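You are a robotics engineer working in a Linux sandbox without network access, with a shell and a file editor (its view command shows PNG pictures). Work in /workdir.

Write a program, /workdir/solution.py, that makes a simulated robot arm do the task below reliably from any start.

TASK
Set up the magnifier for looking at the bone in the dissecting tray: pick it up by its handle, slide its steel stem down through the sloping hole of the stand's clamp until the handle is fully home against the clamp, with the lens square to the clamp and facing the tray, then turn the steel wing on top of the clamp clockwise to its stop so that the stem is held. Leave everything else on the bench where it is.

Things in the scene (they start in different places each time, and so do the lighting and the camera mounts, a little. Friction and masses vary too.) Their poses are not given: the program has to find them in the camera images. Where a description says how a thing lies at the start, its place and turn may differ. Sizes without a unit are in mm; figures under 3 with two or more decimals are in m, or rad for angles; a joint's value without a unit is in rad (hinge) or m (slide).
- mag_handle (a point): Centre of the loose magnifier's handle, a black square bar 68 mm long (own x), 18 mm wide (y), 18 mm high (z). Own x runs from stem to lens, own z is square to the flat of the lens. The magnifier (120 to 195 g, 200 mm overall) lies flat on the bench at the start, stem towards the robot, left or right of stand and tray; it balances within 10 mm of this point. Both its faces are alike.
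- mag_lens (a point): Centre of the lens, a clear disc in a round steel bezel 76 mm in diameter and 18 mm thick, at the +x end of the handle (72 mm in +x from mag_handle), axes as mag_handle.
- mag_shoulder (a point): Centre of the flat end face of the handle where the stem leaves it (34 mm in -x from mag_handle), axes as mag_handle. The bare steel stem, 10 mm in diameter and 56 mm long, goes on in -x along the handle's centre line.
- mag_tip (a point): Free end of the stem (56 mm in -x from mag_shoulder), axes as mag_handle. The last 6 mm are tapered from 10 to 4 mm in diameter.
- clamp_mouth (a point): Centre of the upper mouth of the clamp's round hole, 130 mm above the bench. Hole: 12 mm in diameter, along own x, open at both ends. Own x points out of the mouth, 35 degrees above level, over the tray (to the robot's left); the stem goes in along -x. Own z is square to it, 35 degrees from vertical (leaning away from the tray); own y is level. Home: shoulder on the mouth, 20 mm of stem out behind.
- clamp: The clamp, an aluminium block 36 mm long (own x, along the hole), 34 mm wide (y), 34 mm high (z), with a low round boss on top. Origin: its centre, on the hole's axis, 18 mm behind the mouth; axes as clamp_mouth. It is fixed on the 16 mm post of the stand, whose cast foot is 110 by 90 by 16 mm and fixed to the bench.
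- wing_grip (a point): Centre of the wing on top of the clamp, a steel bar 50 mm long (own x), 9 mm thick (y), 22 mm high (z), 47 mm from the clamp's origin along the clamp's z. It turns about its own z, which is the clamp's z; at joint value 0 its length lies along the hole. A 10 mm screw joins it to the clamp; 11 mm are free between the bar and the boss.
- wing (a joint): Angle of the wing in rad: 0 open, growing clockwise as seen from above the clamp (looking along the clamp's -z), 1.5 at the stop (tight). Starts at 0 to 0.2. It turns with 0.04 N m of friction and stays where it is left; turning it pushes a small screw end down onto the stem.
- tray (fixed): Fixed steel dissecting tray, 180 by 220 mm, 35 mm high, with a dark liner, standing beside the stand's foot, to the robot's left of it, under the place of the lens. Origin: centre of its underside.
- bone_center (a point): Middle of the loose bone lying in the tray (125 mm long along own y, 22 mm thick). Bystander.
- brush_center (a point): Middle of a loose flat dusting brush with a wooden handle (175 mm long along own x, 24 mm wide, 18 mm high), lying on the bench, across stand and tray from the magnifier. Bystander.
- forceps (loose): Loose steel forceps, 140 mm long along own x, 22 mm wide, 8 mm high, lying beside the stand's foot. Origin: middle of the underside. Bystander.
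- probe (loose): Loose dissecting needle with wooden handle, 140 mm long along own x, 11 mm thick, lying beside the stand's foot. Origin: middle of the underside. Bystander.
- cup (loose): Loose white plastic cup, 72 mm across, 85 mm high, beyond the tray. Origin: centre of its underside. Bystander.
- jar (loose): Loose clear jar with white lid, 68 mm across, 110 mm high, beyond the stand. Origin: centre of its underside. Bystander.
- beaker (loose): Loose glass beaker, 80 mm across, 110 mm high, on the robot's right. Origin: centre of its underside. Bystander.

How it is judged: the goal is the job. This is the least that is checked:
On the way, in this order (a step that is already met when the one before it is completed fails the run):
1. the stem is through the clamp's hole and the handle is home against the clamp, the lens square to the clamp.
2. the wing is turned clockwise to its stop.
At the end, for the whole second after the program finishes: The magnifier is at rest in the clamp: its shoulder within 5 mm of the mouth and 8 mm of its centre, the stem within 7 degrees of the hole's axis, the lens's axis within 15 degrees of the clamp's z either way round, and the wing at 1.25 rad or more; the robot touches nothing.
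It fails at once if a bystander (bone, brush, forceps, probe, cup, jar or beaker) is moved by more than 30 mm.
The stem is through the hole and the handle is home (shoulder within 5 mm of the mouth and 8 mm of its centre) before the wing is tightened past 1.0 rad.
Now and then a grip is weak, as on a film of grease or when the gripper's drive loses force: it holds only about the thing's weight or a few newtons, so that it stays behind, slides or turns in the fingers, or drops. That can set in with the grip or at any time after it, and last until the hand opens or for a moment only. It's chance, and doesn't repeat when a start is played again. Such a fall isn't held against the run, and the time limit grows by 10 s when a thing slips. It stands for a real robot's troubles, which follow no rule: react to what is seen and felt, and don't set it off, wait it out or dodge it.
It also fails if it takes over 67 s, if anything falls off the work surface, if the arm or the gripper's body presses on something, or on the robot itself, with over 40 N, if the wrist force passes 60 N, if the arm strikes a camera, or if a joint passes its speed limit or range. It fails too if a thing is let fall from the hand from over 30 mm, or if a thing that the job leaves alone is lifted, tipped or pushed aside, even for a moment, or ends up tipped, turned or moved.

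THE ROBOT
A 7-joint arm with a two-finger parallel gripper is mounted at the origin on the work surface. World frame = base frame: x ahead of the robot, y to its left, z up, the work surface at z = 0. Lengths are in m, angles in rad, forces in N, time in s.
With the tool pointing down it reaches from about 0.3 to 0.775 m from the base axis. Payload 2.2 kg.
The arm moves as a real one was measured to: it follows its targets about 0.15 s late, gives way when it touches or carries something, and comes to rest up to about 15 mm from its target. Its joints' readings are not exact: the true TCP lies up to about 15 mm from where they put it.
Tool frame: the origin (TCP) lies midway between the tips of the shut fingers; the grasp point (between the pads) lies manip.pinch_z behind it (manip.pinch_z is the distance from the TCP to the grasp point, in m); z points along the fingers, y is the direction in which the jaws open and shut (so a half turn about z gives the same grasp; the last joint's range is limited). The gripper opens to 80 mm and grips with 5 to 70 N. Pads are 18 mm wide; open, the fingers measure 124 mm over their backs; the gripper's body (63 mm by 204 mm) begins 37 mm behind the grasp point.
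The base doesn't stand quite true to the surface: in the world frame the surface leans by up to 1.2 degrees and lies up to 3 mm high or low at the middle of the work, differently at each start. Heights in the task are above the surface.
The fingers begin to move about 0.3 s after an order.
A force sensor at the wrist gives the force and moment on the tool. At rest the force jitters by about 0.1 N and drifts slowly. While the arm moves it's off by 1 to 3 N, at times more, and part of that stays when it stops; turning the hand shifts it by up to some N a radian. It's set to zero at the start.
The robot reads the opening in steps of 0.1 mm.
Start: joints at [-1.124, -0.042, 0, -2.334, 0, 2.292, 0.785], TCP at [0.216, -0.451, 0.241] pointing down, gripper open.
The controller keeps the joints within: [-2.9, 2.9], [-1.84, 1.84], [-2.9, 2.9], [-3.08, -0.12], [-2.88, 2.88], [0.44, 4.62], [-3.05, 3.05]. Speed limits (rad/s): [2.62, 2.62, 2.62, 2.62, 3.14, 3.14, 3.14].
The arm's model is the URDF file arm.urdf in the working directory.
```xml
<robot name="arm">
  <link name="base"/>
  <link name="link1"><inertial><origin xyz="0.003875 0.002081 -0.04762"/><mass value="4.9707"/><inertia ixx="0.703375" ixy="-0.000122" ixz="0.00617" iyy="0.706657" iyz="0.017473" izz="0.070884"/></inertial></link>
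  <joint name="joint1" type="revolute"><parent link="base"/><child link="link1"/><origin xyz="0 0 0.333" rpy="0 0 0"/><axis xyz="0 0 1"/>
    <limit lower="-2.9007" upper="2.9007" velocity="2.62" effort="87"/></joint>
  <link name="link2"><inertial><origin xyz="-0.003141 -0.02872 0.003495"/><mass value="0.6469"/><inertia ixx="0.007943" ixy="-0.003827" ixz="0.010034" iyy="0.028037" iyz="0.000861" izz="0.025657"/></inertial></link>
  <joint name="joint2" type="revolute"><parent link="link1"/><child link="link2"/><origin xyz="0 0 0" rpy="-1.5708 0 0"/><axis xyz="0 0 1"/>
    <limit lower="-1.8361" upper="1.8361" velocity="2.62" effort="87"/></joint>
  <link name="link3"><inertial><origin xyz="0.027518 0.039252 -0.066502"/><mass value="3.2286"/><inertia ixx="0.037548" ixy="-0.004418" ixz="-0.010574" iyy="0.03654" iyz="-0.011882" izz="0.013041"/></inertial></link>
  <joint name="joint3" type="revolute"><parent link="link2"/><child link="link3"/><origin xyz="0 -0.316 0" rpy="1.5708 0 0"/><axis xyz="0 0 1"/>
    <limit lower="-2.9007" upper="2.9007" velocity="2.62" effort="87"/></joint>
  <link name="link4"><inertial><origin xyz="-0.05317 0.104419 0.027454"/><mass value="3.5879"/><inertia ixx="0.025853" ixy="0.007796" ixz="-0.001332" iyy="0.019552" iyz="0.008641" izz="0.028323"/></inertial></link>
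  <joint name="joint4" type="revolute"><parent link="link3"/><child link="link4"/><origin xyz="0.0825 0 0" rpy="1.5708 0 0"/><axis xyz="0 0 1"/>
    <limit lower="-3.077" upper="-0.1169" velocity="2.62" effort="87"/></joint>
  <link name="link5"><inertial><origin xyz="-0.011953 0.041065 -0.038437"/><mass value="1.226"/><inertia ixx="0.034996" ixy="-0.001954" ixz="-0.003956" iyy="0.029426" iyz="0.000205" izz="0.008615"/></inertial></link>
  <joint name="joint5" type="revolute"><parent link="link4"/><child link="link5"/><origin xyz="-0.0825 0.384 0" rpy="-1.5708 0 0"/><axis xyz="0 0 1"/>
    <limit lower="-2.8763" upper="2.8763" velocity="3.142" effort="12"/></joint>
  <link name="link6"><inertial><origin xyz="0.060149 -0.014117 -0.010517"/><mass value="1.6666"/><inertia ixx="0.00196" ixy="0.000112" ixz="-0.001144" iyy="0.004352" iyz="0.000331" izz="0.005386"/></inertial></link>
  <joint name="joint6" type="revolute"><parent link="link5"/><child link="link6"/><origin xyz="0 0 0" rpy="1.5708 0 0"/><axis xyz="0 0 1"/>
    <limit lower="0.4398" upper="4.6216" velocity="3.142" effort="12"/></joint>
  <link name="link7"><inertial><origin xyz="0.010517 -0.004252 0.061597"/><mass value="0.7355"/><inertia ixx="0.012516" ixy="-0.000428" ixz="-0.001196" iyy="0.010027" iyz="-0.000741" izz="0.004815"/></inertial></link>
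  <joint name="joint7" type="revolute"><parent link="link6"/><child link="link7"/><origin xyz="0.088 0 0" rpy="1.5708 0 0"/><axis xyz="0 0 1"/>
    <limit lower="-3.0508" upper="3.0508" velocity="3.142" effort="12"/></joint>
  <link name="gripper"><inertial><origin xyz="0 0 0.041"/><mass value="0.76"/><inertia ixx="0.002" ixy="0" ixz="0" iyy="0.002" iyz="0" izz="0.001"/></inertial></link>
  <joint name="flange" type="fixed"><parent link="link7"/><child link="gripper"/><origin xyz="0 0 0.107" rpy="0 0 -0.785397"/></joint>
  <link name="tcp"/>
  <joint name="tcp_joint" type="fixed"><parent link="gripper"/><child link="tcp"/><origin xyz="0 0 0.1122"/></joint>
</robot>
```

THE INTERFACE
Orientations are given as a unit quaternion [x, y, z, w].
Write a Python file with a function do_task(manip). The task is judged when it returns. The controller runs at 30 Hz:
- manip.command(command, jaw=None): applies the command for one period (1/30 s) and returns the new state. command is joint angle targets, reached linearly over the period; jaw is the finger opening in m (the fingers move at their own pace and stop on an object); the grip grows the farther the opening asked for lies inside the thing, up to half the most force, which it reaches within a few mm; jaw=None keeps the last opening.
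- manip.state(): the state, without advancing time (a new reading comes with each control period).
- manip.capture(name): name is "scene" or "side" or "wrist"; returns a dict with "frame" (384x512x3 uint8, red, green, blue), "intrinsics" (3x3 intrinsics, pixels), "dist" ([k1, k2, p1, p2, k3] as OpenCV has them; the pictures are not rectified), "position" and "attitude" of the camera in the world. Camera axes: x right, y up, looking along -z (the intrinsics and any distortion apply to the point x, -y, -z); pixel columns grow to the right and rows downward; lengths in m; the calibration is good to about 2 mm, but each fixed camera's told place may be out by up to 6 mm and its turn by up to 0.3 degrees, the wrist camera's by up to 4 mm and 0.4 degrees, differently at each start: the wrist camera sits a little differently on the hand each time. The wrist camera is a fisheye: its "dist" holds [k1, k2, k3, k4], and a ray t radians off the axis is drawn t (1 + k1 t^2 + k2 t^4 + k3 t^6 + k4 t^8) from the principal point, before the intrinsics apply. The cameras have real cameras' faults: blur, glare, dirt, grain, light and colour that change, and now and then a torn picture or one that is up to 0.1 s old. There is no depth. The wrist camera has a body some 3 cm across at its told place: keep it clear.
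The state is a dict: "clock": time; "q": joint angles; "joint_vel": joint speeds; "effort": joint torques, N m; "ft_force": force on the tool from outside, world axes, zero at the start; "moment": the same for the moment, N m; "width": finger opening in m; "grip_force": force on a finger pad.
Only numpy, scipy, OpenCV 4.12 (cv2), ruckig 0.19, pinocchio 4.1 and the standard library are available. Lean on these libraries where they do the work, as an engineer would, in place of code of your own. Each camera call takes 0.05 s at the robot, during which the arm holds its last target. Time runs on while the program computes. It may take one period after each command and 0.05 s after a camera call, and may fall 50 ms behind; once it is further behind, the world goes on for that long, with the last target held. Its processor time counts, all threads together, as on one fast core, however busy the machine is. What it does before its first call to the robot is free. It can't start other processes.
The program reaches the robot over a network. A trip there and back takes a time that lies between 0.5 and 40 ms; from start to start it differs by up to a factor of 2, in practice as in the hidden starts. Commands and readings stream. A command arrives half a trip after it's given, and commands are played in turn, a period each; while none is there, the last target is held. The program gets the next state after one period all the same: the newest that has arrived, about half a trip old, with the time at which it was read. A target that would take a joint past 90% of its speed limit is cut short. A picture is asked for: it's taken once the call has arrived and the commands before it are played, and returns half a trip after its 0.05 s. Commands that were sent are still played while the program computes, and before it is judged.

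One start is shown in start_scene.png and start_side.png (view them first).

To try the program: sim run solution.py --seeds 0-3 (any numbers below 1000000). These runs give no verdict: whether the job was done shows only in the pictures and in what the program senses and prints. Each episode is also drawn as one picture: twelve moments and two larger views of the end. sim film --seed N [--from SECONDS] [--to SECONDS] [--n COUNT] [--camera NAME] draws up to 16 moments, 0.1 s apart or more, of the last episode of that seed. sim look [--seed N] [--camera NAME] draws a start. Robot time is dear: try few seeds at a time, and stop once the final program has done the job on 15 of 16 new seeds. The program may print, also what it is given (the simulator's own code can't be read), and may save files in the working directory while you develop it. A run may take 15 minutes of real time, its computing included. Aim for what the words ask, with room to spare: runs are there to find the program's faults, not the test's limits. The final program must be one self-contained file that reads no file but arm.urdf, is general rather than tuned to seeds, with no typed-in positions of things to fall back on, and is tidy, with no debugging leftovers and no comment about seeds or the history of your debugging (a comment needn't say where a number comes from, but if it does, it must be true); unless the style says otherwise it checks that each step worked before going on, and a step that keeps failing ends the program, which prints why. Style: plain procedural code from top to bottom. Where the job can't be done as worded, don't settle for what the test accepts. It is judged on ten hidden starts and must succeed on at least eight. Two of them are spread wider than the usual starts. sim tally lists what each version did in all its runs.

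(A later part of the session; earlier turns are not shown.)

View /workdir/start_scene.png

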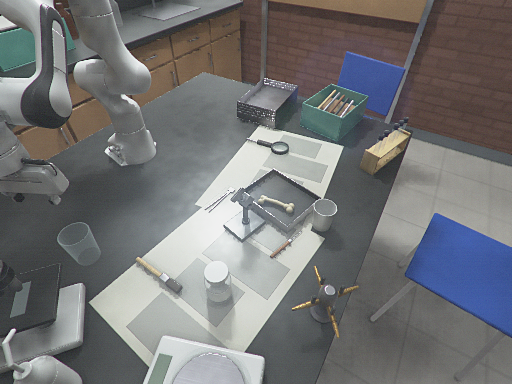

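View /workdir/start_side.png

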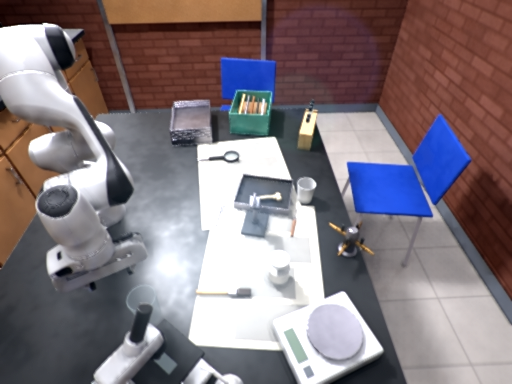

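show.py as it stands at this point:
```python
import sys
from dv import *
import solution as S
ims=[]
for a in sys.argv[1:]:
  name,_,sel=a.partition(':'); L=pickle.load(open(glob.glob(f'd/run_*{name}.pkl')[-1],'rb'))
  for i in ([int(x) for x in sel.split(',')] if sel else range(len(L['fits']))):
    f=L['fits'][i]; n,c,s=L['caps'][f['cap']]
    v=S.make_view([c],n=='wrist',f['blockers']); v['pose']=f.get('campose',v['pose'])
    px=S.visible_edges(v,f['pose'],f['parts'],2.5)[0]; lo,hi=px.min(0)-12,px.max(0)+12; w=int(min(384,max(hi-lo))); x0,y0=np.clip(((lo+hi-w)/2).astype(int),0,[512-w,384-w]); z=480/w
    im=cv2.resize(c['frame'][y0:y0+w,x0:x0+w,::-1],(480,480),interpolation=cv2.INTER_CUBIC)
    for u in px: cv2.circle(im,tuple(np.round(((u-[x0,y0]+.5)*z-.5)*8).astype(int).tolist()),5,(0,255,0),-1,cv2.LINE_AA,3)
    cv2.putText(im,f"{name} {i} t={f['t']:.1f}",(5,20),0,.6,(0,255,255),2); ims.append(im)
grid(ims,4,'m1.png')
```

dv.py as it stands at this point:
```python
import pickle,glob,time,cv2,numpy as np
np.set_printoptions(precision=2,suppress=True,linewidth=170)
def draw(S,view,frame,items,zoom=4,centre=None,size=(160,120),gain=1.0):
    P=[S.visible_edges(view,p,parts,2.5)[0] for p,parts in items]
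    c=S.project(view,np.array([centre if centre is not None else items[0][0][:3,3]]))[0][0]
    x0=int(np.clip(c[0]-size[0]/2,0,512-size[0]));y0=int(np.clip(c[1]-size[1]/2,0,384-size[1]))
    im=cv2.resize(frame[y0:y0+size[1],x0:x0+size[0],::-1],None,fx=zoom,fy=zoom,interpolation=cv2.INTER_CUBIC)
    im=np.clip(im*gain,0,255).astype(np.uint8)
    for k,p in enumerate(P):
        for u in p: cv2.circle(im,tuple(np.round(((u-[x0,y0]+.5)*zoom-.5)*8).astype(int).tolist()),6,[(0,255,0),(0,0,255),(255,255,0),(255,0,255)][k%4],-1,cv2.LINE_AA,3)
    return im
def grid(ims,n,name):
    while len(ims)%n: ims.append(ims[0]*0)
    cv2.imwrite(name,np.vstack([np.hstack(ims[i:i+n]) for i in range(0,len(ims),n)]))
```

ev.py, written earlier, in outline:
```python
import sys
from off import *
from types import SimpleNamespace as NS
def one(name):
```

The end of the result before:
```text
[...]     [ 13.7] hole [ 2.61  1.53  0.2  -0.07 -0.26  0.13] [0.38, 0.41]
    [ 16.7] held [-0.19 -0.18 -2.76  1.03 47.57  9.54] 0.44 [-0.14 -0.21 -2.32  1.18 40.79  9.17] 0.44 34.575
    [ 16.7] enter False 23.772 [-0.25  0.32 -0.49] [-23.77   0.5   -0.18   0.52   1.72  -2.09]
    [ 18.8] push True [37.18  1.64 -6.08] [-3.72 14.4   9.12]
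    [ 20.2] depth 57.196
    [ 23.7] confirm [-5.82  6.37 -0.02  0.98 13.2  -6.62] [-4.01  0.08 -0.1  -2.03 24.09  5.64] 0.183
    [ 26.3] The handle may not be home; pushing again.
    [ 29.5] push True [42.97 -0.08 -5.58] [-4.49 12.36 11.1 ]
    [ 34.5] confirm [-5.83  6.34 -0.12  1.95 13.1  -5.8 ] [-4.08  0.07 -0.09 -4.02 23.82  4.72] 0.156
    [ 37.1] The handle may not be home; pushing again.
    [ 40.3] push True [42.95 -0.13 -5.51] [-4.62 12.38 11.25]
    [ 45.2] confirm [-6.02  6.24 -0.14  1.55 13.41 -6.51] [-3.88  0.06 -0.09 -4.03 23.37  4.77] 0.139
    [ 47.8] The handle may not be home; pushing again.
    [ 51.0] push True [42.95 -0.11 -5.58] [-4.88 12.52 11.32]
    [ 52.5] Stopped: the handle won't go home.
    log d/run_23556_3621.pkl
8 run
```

```bash
cd /workdir; ls -la d/run_*; rm -f $(find d -name 'run_*' -size +19500k -newer t10.py | head -0); python3 - <<'EOF'
import pickle,glob
for n in ['3621','4265','6086','2509','6486']:
    L=pickle.load(open(glob.glob(f'd/run_*{n}.pkl')[-1],'rb'))
    print([(i,round(f['t'],1),len(f['parts'])) for i,f in enumerate(L['fits'])])
EOF
python3 show.py 3621:1,2,3,6,11,12,13 4265:11,12 6086:1,3,11,12 2509:12 6486:11,12
```

View /workdir/m1.png

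```text
-rw-r--r-- 1 agent agent 15872990 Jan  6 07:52 d/run_21949_5125.pkl
-rw-r--r-- 1 agent agent  9734157 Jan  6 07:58 d/run_22324_6939.pkl
-rw-r--r-- 1 agent agent 12338868 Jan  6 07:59 d/run_22348_7661.pkl
-rw-r--r-- 1 agent agent 12371367 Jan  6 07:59 d/run_22348_8006.pkl
-rw-r--r-- 1 agent agent 12358417 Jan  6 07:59 d/run_22348_9947.pkl
-rw-r--r-- 1 agent agent 13543951 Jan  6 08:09 d/run_22941_5830.pkl
-rw-r--r-- 1 agent agent 13546980 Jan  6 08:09 d/run_22941_6544.pkl
-rw-r--r-- 1 agent agent 17375199 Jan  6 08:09 d/run_22978_9783.pkl
-rw-r--r-- 1 agent agent 20994868 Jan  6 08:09 d/run_22979_3595.pkl
-rw-r--r-- 1 agent agent 13538734 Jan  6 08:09 d/run_22994_1210.pkl
-rw-r--r-- 1 agent agent 13556993 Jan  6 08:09 d/run_22996_7807.pkl
-rw-r--r-- 1 agent agent 58374477 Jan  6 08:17 d/run_23438_2509.pkl
-rw-r--r-- 1 agent agent 58390890 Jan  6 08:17 d/run_23439_6086.pkl
-rw-r--r-- 1 agent agent 58379696 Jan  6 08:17 d/run_23441_4265.pkl
-rw-r--r-- 1 agent agent 67108864 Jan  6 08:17 d/run_23458_3856.pkl
-rw-r--r-- 1 agent agent 58364188 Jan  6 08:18 d/run_23499_6486.pkl
-rw-r--r-- 1 agent agent 67108864 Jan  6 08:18 d/run_23500_0945.pkl
-rw-r--r-- 1 agent agent 67108864 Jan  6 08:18 d/run_23500_5049.pkl
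-rw-r--r-- 1 agent agent 59877612 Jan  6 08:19 d/run_23556_3621.pkl
Traceback (most recent call last):
  File "<stdin>", line 3, in <module>
ModuleNotFoundError: No module named 'program'
Traceback (most recent call last):
  File "/workdir/show.py", line 6, in <module>
    name,_,sel=a.partition(':'); L=pickle.load(open(glob.glob(f'd/run_*{name}.pkl')[-1],'rb'))
                                   ~~~~~~~~~~~^^^^^^^^^^^^^^^^^^^^^^^^^^^^^^^^^^^^^^^^^^^^^^^^
ModuleNotFoundError: No module named 'program'
```

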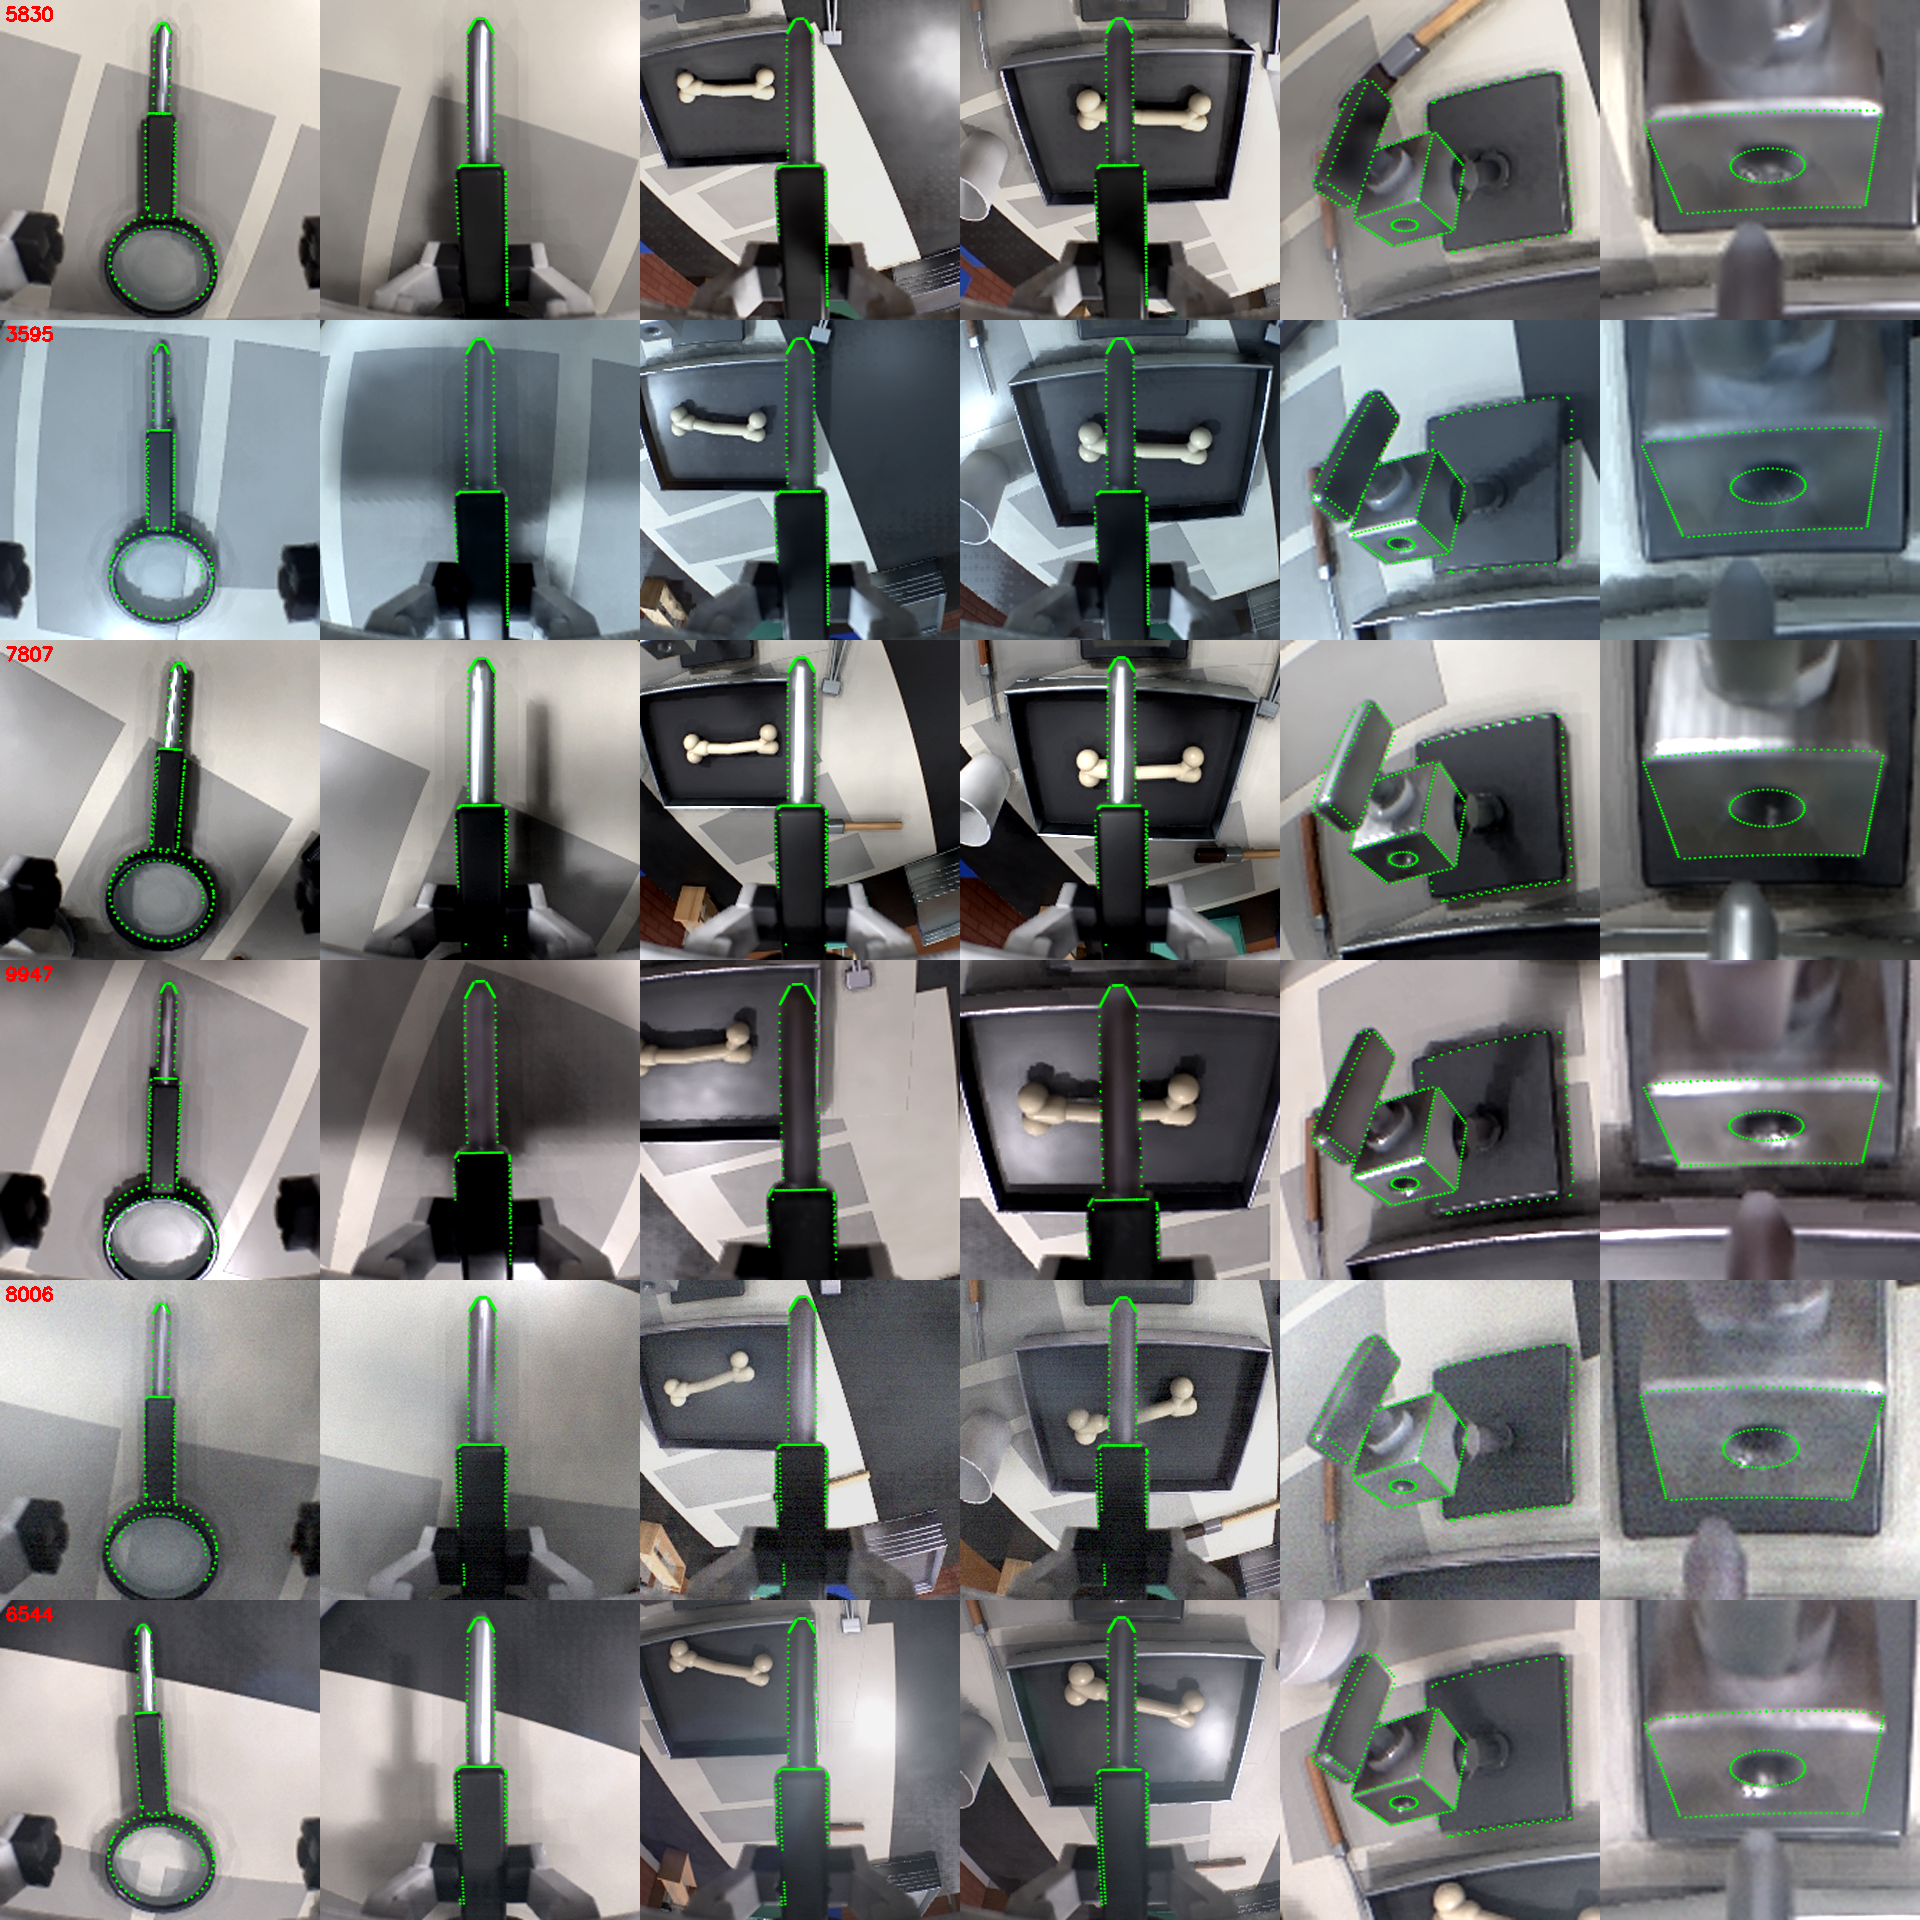

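```bash
cd /workdir; find d -size 65536k -delete; sed -i 's/args=a, //' wrap.py; echo 'import sys,solution; sys.modules["program"]=solution' >> dv.py
python3 - <<'EOF'
from dv import *
for n in ['3621','4265','6086','2509','6486']:
    f=glob.glob(f'd/run_*{n}.pkl')[-1]; L=pickle.load(open(f,'rb'))
    for x in L['fits']: x.pop('args',0)
    pickle.dump(L,open(f,'wb'))
    print([(i,round(f['t'],1),len(f['parts'])) for i,f in enumerate(L['fits'])])
EOF
python3 show.py 3621:1,2,3,6,11,12,13 4265:11,12 6086:1,3,11,12 2509:12 6486:11,12
```

View /workdir/m1.png

```text
[(0, 3.6, 7), (1, 8.4, 5), (2, 8.4, 5), (3, 11.6, 5), (4, 11.6, 5), (5, 11.6, 6), (6, 13.7, 5), (7, 13.7, 5), (8, 13.7, 6), (9, 16.7, 5), (10, 16.7, 5), (11, 23.7, 3), (12, 23.7, 4), (13, 34.5, 3), (14, 34.5, 4), (15, 45.2, 3), (16, 45.2, 4)]
[(0, 4.2, 7), (1, 9.0, 5), (2, 9.0, 5), (3, 13.6, 5), (4, 13.6, 5), (5, 13.6, 6), (6, 15.6, 5), (7, 15.6, 5), (8, 15.6, 6), (9, 18.7, 5), (10, 18.7, 5), (11, 25.8, 3), (12, 25.8, 4)]
[(0, 4.2, 7), (1, 9.2, 5), (2, 9.2, 5), (3, 14.2, 5), (4, 14.2, 5), (5, 14.2, 6), (6, 16.2, 5), (7, 16.2, 5), (8, 16.2, 6), (9, 19.2, 5), (10, 19.2, 5), (11, 26.2, 3), (12, 26.2, 4)]
[(0, 4.1, 7), (1, 9.0, 5), (2, 9.0, 5), (3, 13.5, 5), (4, 13.5, 5), (5, 13.5, 6), (6, 15.5, 5), (7, 15.5, 5), (8, 15.5, 6), (9, 18.5, 5), (10, 18.5, 5), (11, 25.5, 3), (12, 25.5, 4)]
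[(0, 3.8, 7), (1, 8.6, 5), (2, 8.6, 5), (3, 13.1, 5), (4, 13.1, 5), (5, 13.1, 6), (6, 15.1, 5), (7, 15.1, 5), (8, 15.1, 6), (9, 18.1, 5), (10, 18.1, 5), (11, 24.9, 3), (12, 24.9, 4)]
```

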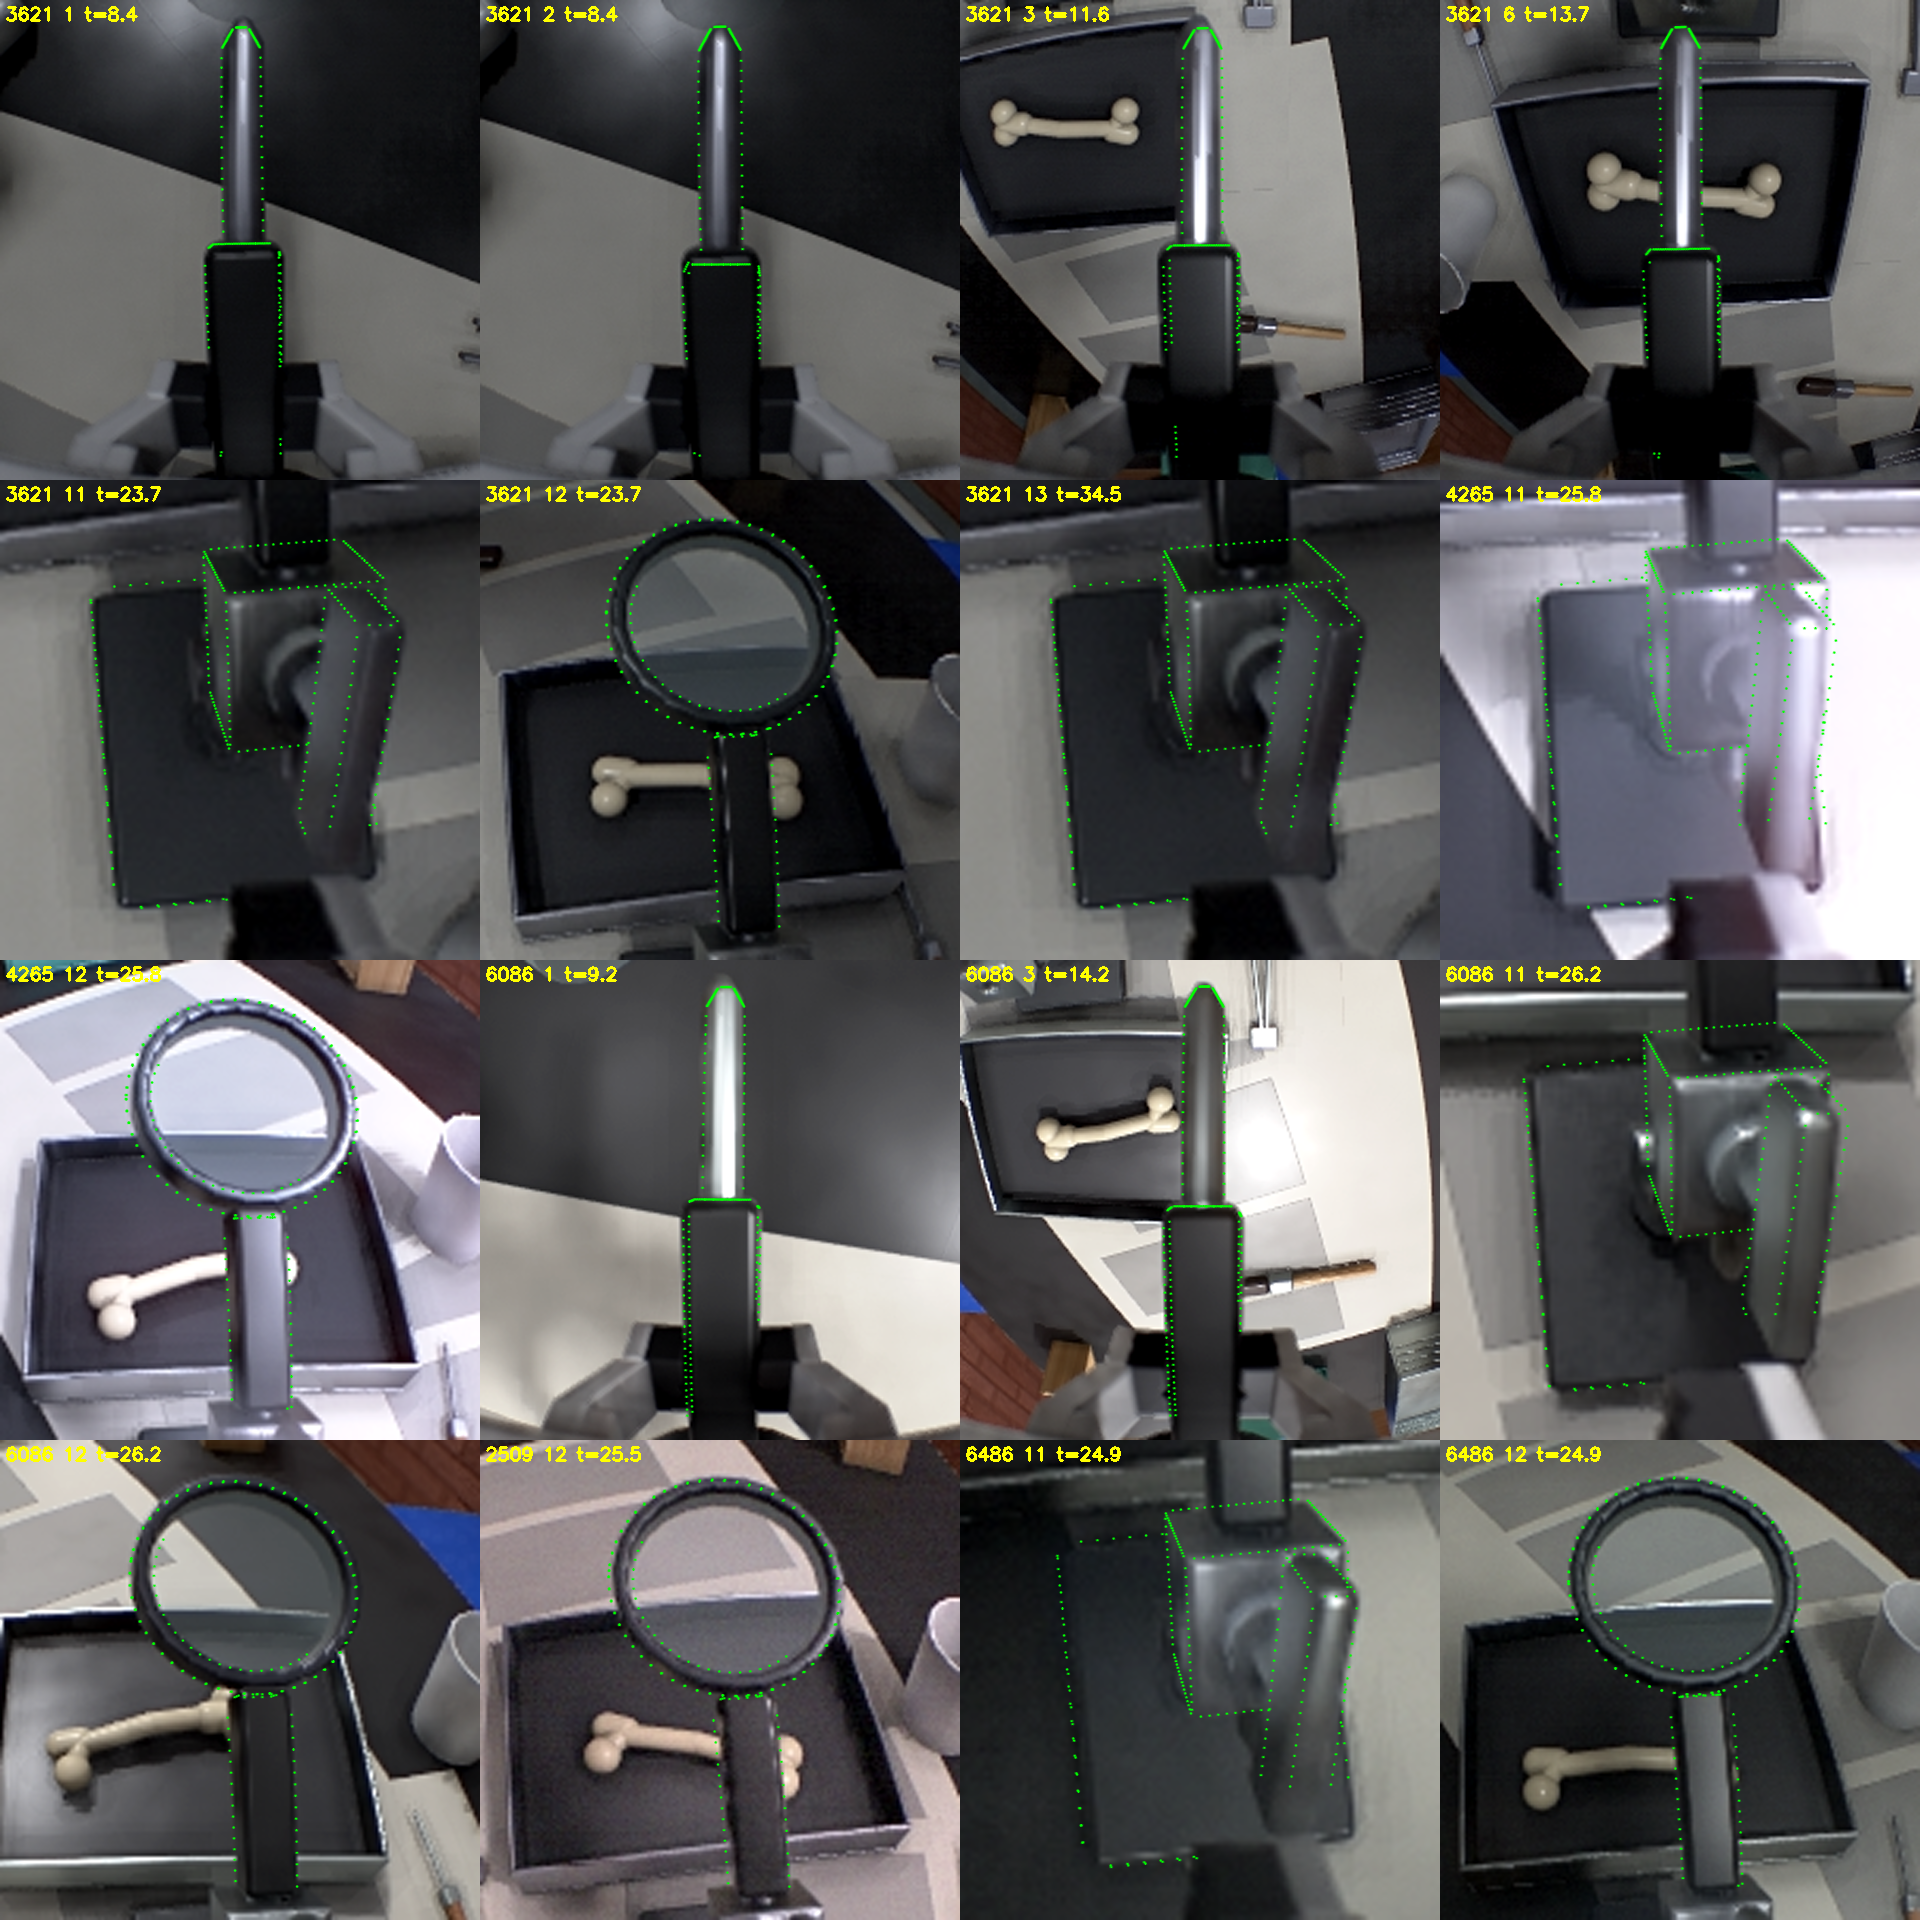

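```bash
cd /workdir; cat > runs.py <<'EOF'
RUNS.update({n:(0,1,2,3,4) for n in ['3621','4265','6086','2509','6486']})
EOF
cat > t11.py <<'EOF'
from ev import *
def prep(name):
    idx=RUNS[name]; L=pickle.load(open(glob.glob(f'd/run_*{name}.pkl')[-1],'rb'))
    W=[x for x in L['caps'] if x[0]=='wrist']
    def view(i):
        c,s=W[2*i+1][1:]; H=tool_pose(s['q']); v=make_view([W[2*i][1],c],True,placed(H,hand_parts(s['width']))); v['hand']=H; v['frame']=c['frame']; v['t']=s['clock']; return v
    hv,lv,av,bv,ev=[view(i) for i in idx]
    FV=[make_view([x[1] for x in L['caps'] if x[0]==n][:2],False) for n in('scene','side')]
    mouth=spot_stand(FV)[0]; h=inv(GRASP)
    A=fit_pose(blocked(av,placed(av['hand']@h,MAGNIFIER)),mouth,CLAMP+FACE_MARKS+FOOT+OPEN_WING,13,[1.5,1.5,3]); B=sight_hole(bv,A,h)
    return [in_frame(v,v['hand']) for v in (lv,av,bv)],inv(B)@ev['hand'],view(idx[-1]+1),B
def tipparts(r,w):
    f=lambda s:border(shift(-87*MM,s*3.5*MM)@turn('z',-s*63.4*DEG),6.5,rounding=r,weight=w)
    return [f(1),f(-1),border(shift(-90.3*MM),3,rounding=r,weight=1.5*w)]
ROD=STEM[:1]
V={'non':HANDLE+ROD+tipparts(0,4),'pol':HANDLE+ROD+tipparts(.01,4),'mix':HANDLE+ROD+tipparts(.01,3)+tipparts(0,2.5)}
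def one(name):
    vs,rel,_,_=prep(name); R={}
    for k,P in V.items():
        for mode,use in (('L',vs[:1]),('A',vs[1:2]),('B',vs[2:]),('LA',vs[:2]),('LAB',vs)):
            pooled={**use[-1],**{b:np.mean([edge_field(v,b) for v in use],0) for b in (2.5,1.6,1.0)}}
            h=fit_pose(pooled,inv(GRASP),P,[7,2.5,3.5],[.3,2.5,.8],use[:-1]); R[k,mode]=((rel@h@TIP)[2,3]*1e3,support(pooled,h,P))
    return R
if __name__=='__main__':
    from multiprocessing import Pool
    N=[n for n in RUNS if n!='6939']; R=Pool(4).map(one,N); print(N)
    for k in R[0]:
        X=np.array([r[k] for r in R]); print(f'{k[0]} {k[1]:3}',' '.join(f'{x:5.1f}' for x in X[:,0]),f' med {np.median(X[:,0]):.1f} sd {X[:,0].std():.1f} minsup {X[:,1].min():.2f}')
EOF
OMP_NUM_THREADS=1 python3 t11.py
cat > t12.py <<'EOF'
from t11 import *
pivot=shift(x=-18*MM); c=lambda d,z=0,w=.7:circle(shift(72*MM,0,z*MM),d,weight=w)
VV={'old':HANDLE+LENS,'c':[c(74),c(63,1)],'c2':[c(73),c(62,1)]+HANDLE[:1],'c3':[c(74)]}
def two(name):
    _,_,v,B=prep(name); R={}
    P0=placed(inv(pivot)@inv(SHOULDER),HANDLE+LENS)
    seen=fit_pose(blocked(v,placed(B@pivot,P0)),B,CLAMP+FOOT+OPEN_WING,[9,7,2.5],1); v=blocked(v,placed(seen,CLAMP))
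    for k,P in VV.items():
        P=placed(inv(pivot)@inv(SHOULDER),P); g=seen@pivot@turn('y',2.5*DEG)
        m=fit_pose(v,g@shift(-8*MM),P,[10,.7,.7],[1,1.2,2]); R[k]=offset(g,m)[0]*1e3,support(v,m,P)
        far=fit_pose(v,g@shift(0,.09,0),P,[10,.7,.7],[1,1.2,2]); R[k]+=(support(v,far,P),)
    return R
if __name__=='__main__':
    from multiprocessing import Pool
    N=['6544','5830','1210','7807','3595','9783','3621','4265','6086','2509','6486']; R=Pool(4).map(two,N)
    for k in VV: print(k); print(np.array([r[k] for r in R]).T)
EOF
OMP_NUM_THREADS=1 python3 t12.py
```

```text
['9947', '7661', '8006', '6544', '5830', '1210', '7807', '3595', '9783', '3621', '4265', '6086', '2509', '6486']
non L     3.3  -0.7   0.4  -2.9  -0.9   0.4  -1.5   3.2   0.2  -0.5   0.3  -7.3  -0.7  -0.7  med -0.6 sd 2.5 minsup 0.46
non A     2.9   0.3   0.4   0.1  -0.7   0.1  -0.8   2.9   1.0  -6.9   0.9  -0.4  -0.2   0.3  med 0.2 sd 2.2 minsup 0.37
non B    -3.6   0.3   0.9   0.7  -0.4   0.1  -7.9   4.4  -3.7  -0.3   0.5   0.3  -0.4   1.0  med 0.2 sd 2.8 minsup 0.22
non LA    3.0   0.1   0.5  -0.6  -1.0   0.1  -1.0   3.1   0.9   0.1   0.6  -0.8  -0.6  -0.5  med 0.1 sd 1.3 minsup 0.45
non LAB   2.9   0.3   0.8   0.2  -0.8   0.0  -0.8   3.4   1.1  -0.0   0.5  -0.2  -0.5  -0.4  med 0.1 sd 1.2 minsup 0.39
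pol L     6.6  -3.2  -0.0  -2.8  -0.9   0.3  -1.6   3.0 -13.7   5.0   0.6  -2.1  -0.6  -0.7  med -0.7 sd 4.5 minsup 0.23
pol A     2.9   0.2   0.3  -0.2  -1.3   5.1  -0.9   4.9  -7.8   0.1   3.2  -0.4  -0.2   3.0  med 0.1 sd 3.1 minsup 0.31
pol B     2.7  -2.4  -0.8  -1.7  -0.9  12.1  -1.6   2.0  -9.6  -5.9   0.4  -1.7   2.8   3.4  med -0.9 sd 4.8 minsup 0.10
pol LA    3.2   0.0   0.3  -0.5  -1.1   0.1  -1.0   2.9   0.5   0.1   2.2  -0.8  -0.6  -0.6  med 0.1 sd 1.4 minsup 0.32
pol LAB  11.2  -0.2   0.4   1.5  -1.2   2.7  -1.0   2.8 -13.1   0.0   0.6  -0.6  -0.6  -0.6  med -0.1 sd 4.8 minsup 0.30
mix L    12.0  -0.7   0.4  -3.1  -0.9   0.3  -1.5   3.2   0.1   5.4   0.4  -1.8  -0.7  -0.8  med -0.3 sd 3.7 minsup 0.30
mix A     2.8   0.3   0.4   0.1  -1.0   0.2  -0.8   6.4   1.0   0.3   1.0  -0.3  -0.3   0.5  med 0.3 sd 1.8 minsup 0.37
mix B     2.5  -2.1   0.6   0.2  -0.8  12.6  -0.5   2.0 -10.2  -6.5   0.4  -5.7  -0.3   1.9  med -0.0 sd 5.0 minsup 0.14
mix LA    3.0   0.2   0.5  -0.5  -1.0   0.0  -1.0   3.0   0.8   0.1   0.7  -0.8  -0.6  -0.5  med 0.1 sd 1.3 minsup 0.36
mix LAB   2.8   0.2   0.7   0.0  -0.9   0.0  -0.9   3.2   1.0   0.0   0.5  -0.3  -0.6  -0.5  med 0.0 sd 1.2 minsup 0.32
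old
[[-4.01 -3.11 -2.97 -2.38 -2.92 -2.9  -3.75 -1.01 -3.88 -3.42 -3.45]
 [ 0.39  0.36  0.3   0.21  0.47  0.37  0.21  0.23  0.42  0.35  0.3 ]
 [ 0.04 -0.02  0.06 -0.07  0.07  0.07  0.04 -0.01  0.1  -0.03  0.04]]
c
[[-3.86 -3.11 -2.23 -0.44 -3.05 -2.49 -2.76 -2.57 -3.61 -3.18 -1.22]
 [ 0.68  0.65  0.73  0.75  0.79  0.77  0.68  0.72  0.69  0.71  0.7 ]
 [ 0.12  0.12  0.04  0.15  0.13 -0.02  0.14  0.09  0.14  0.14  0.11]]
c2
[[-4.13 -1.47 -1.36 -0.9  -3.37 -1.39 -1.56  2.41 -3.88 -2.45 -1.46]
 [ 0.54  0.48  0.51  0.55  0.61  0.55  0.56  0.54  0.61  0.53  0.52]
 [ 0.08  0.06  0.04  0.07  0.12  0.1   0.09  0.05  0.11  0.08  0.06]]
c3
[[-2.94 -0.67 -0.72  0.04 -0.76  0.76 -0.99  2.37 -4.12 -1.05 -1.09]
 [ 0.53  0.86  0.76  0.82  0.81  0.69  0.74  0.81  0.66  0.75  0.85]
 [ 0.17  0.2   0.13  0.07  0.15 -0.04  0.11  0.07  0.17  0.23  0.09]]
```

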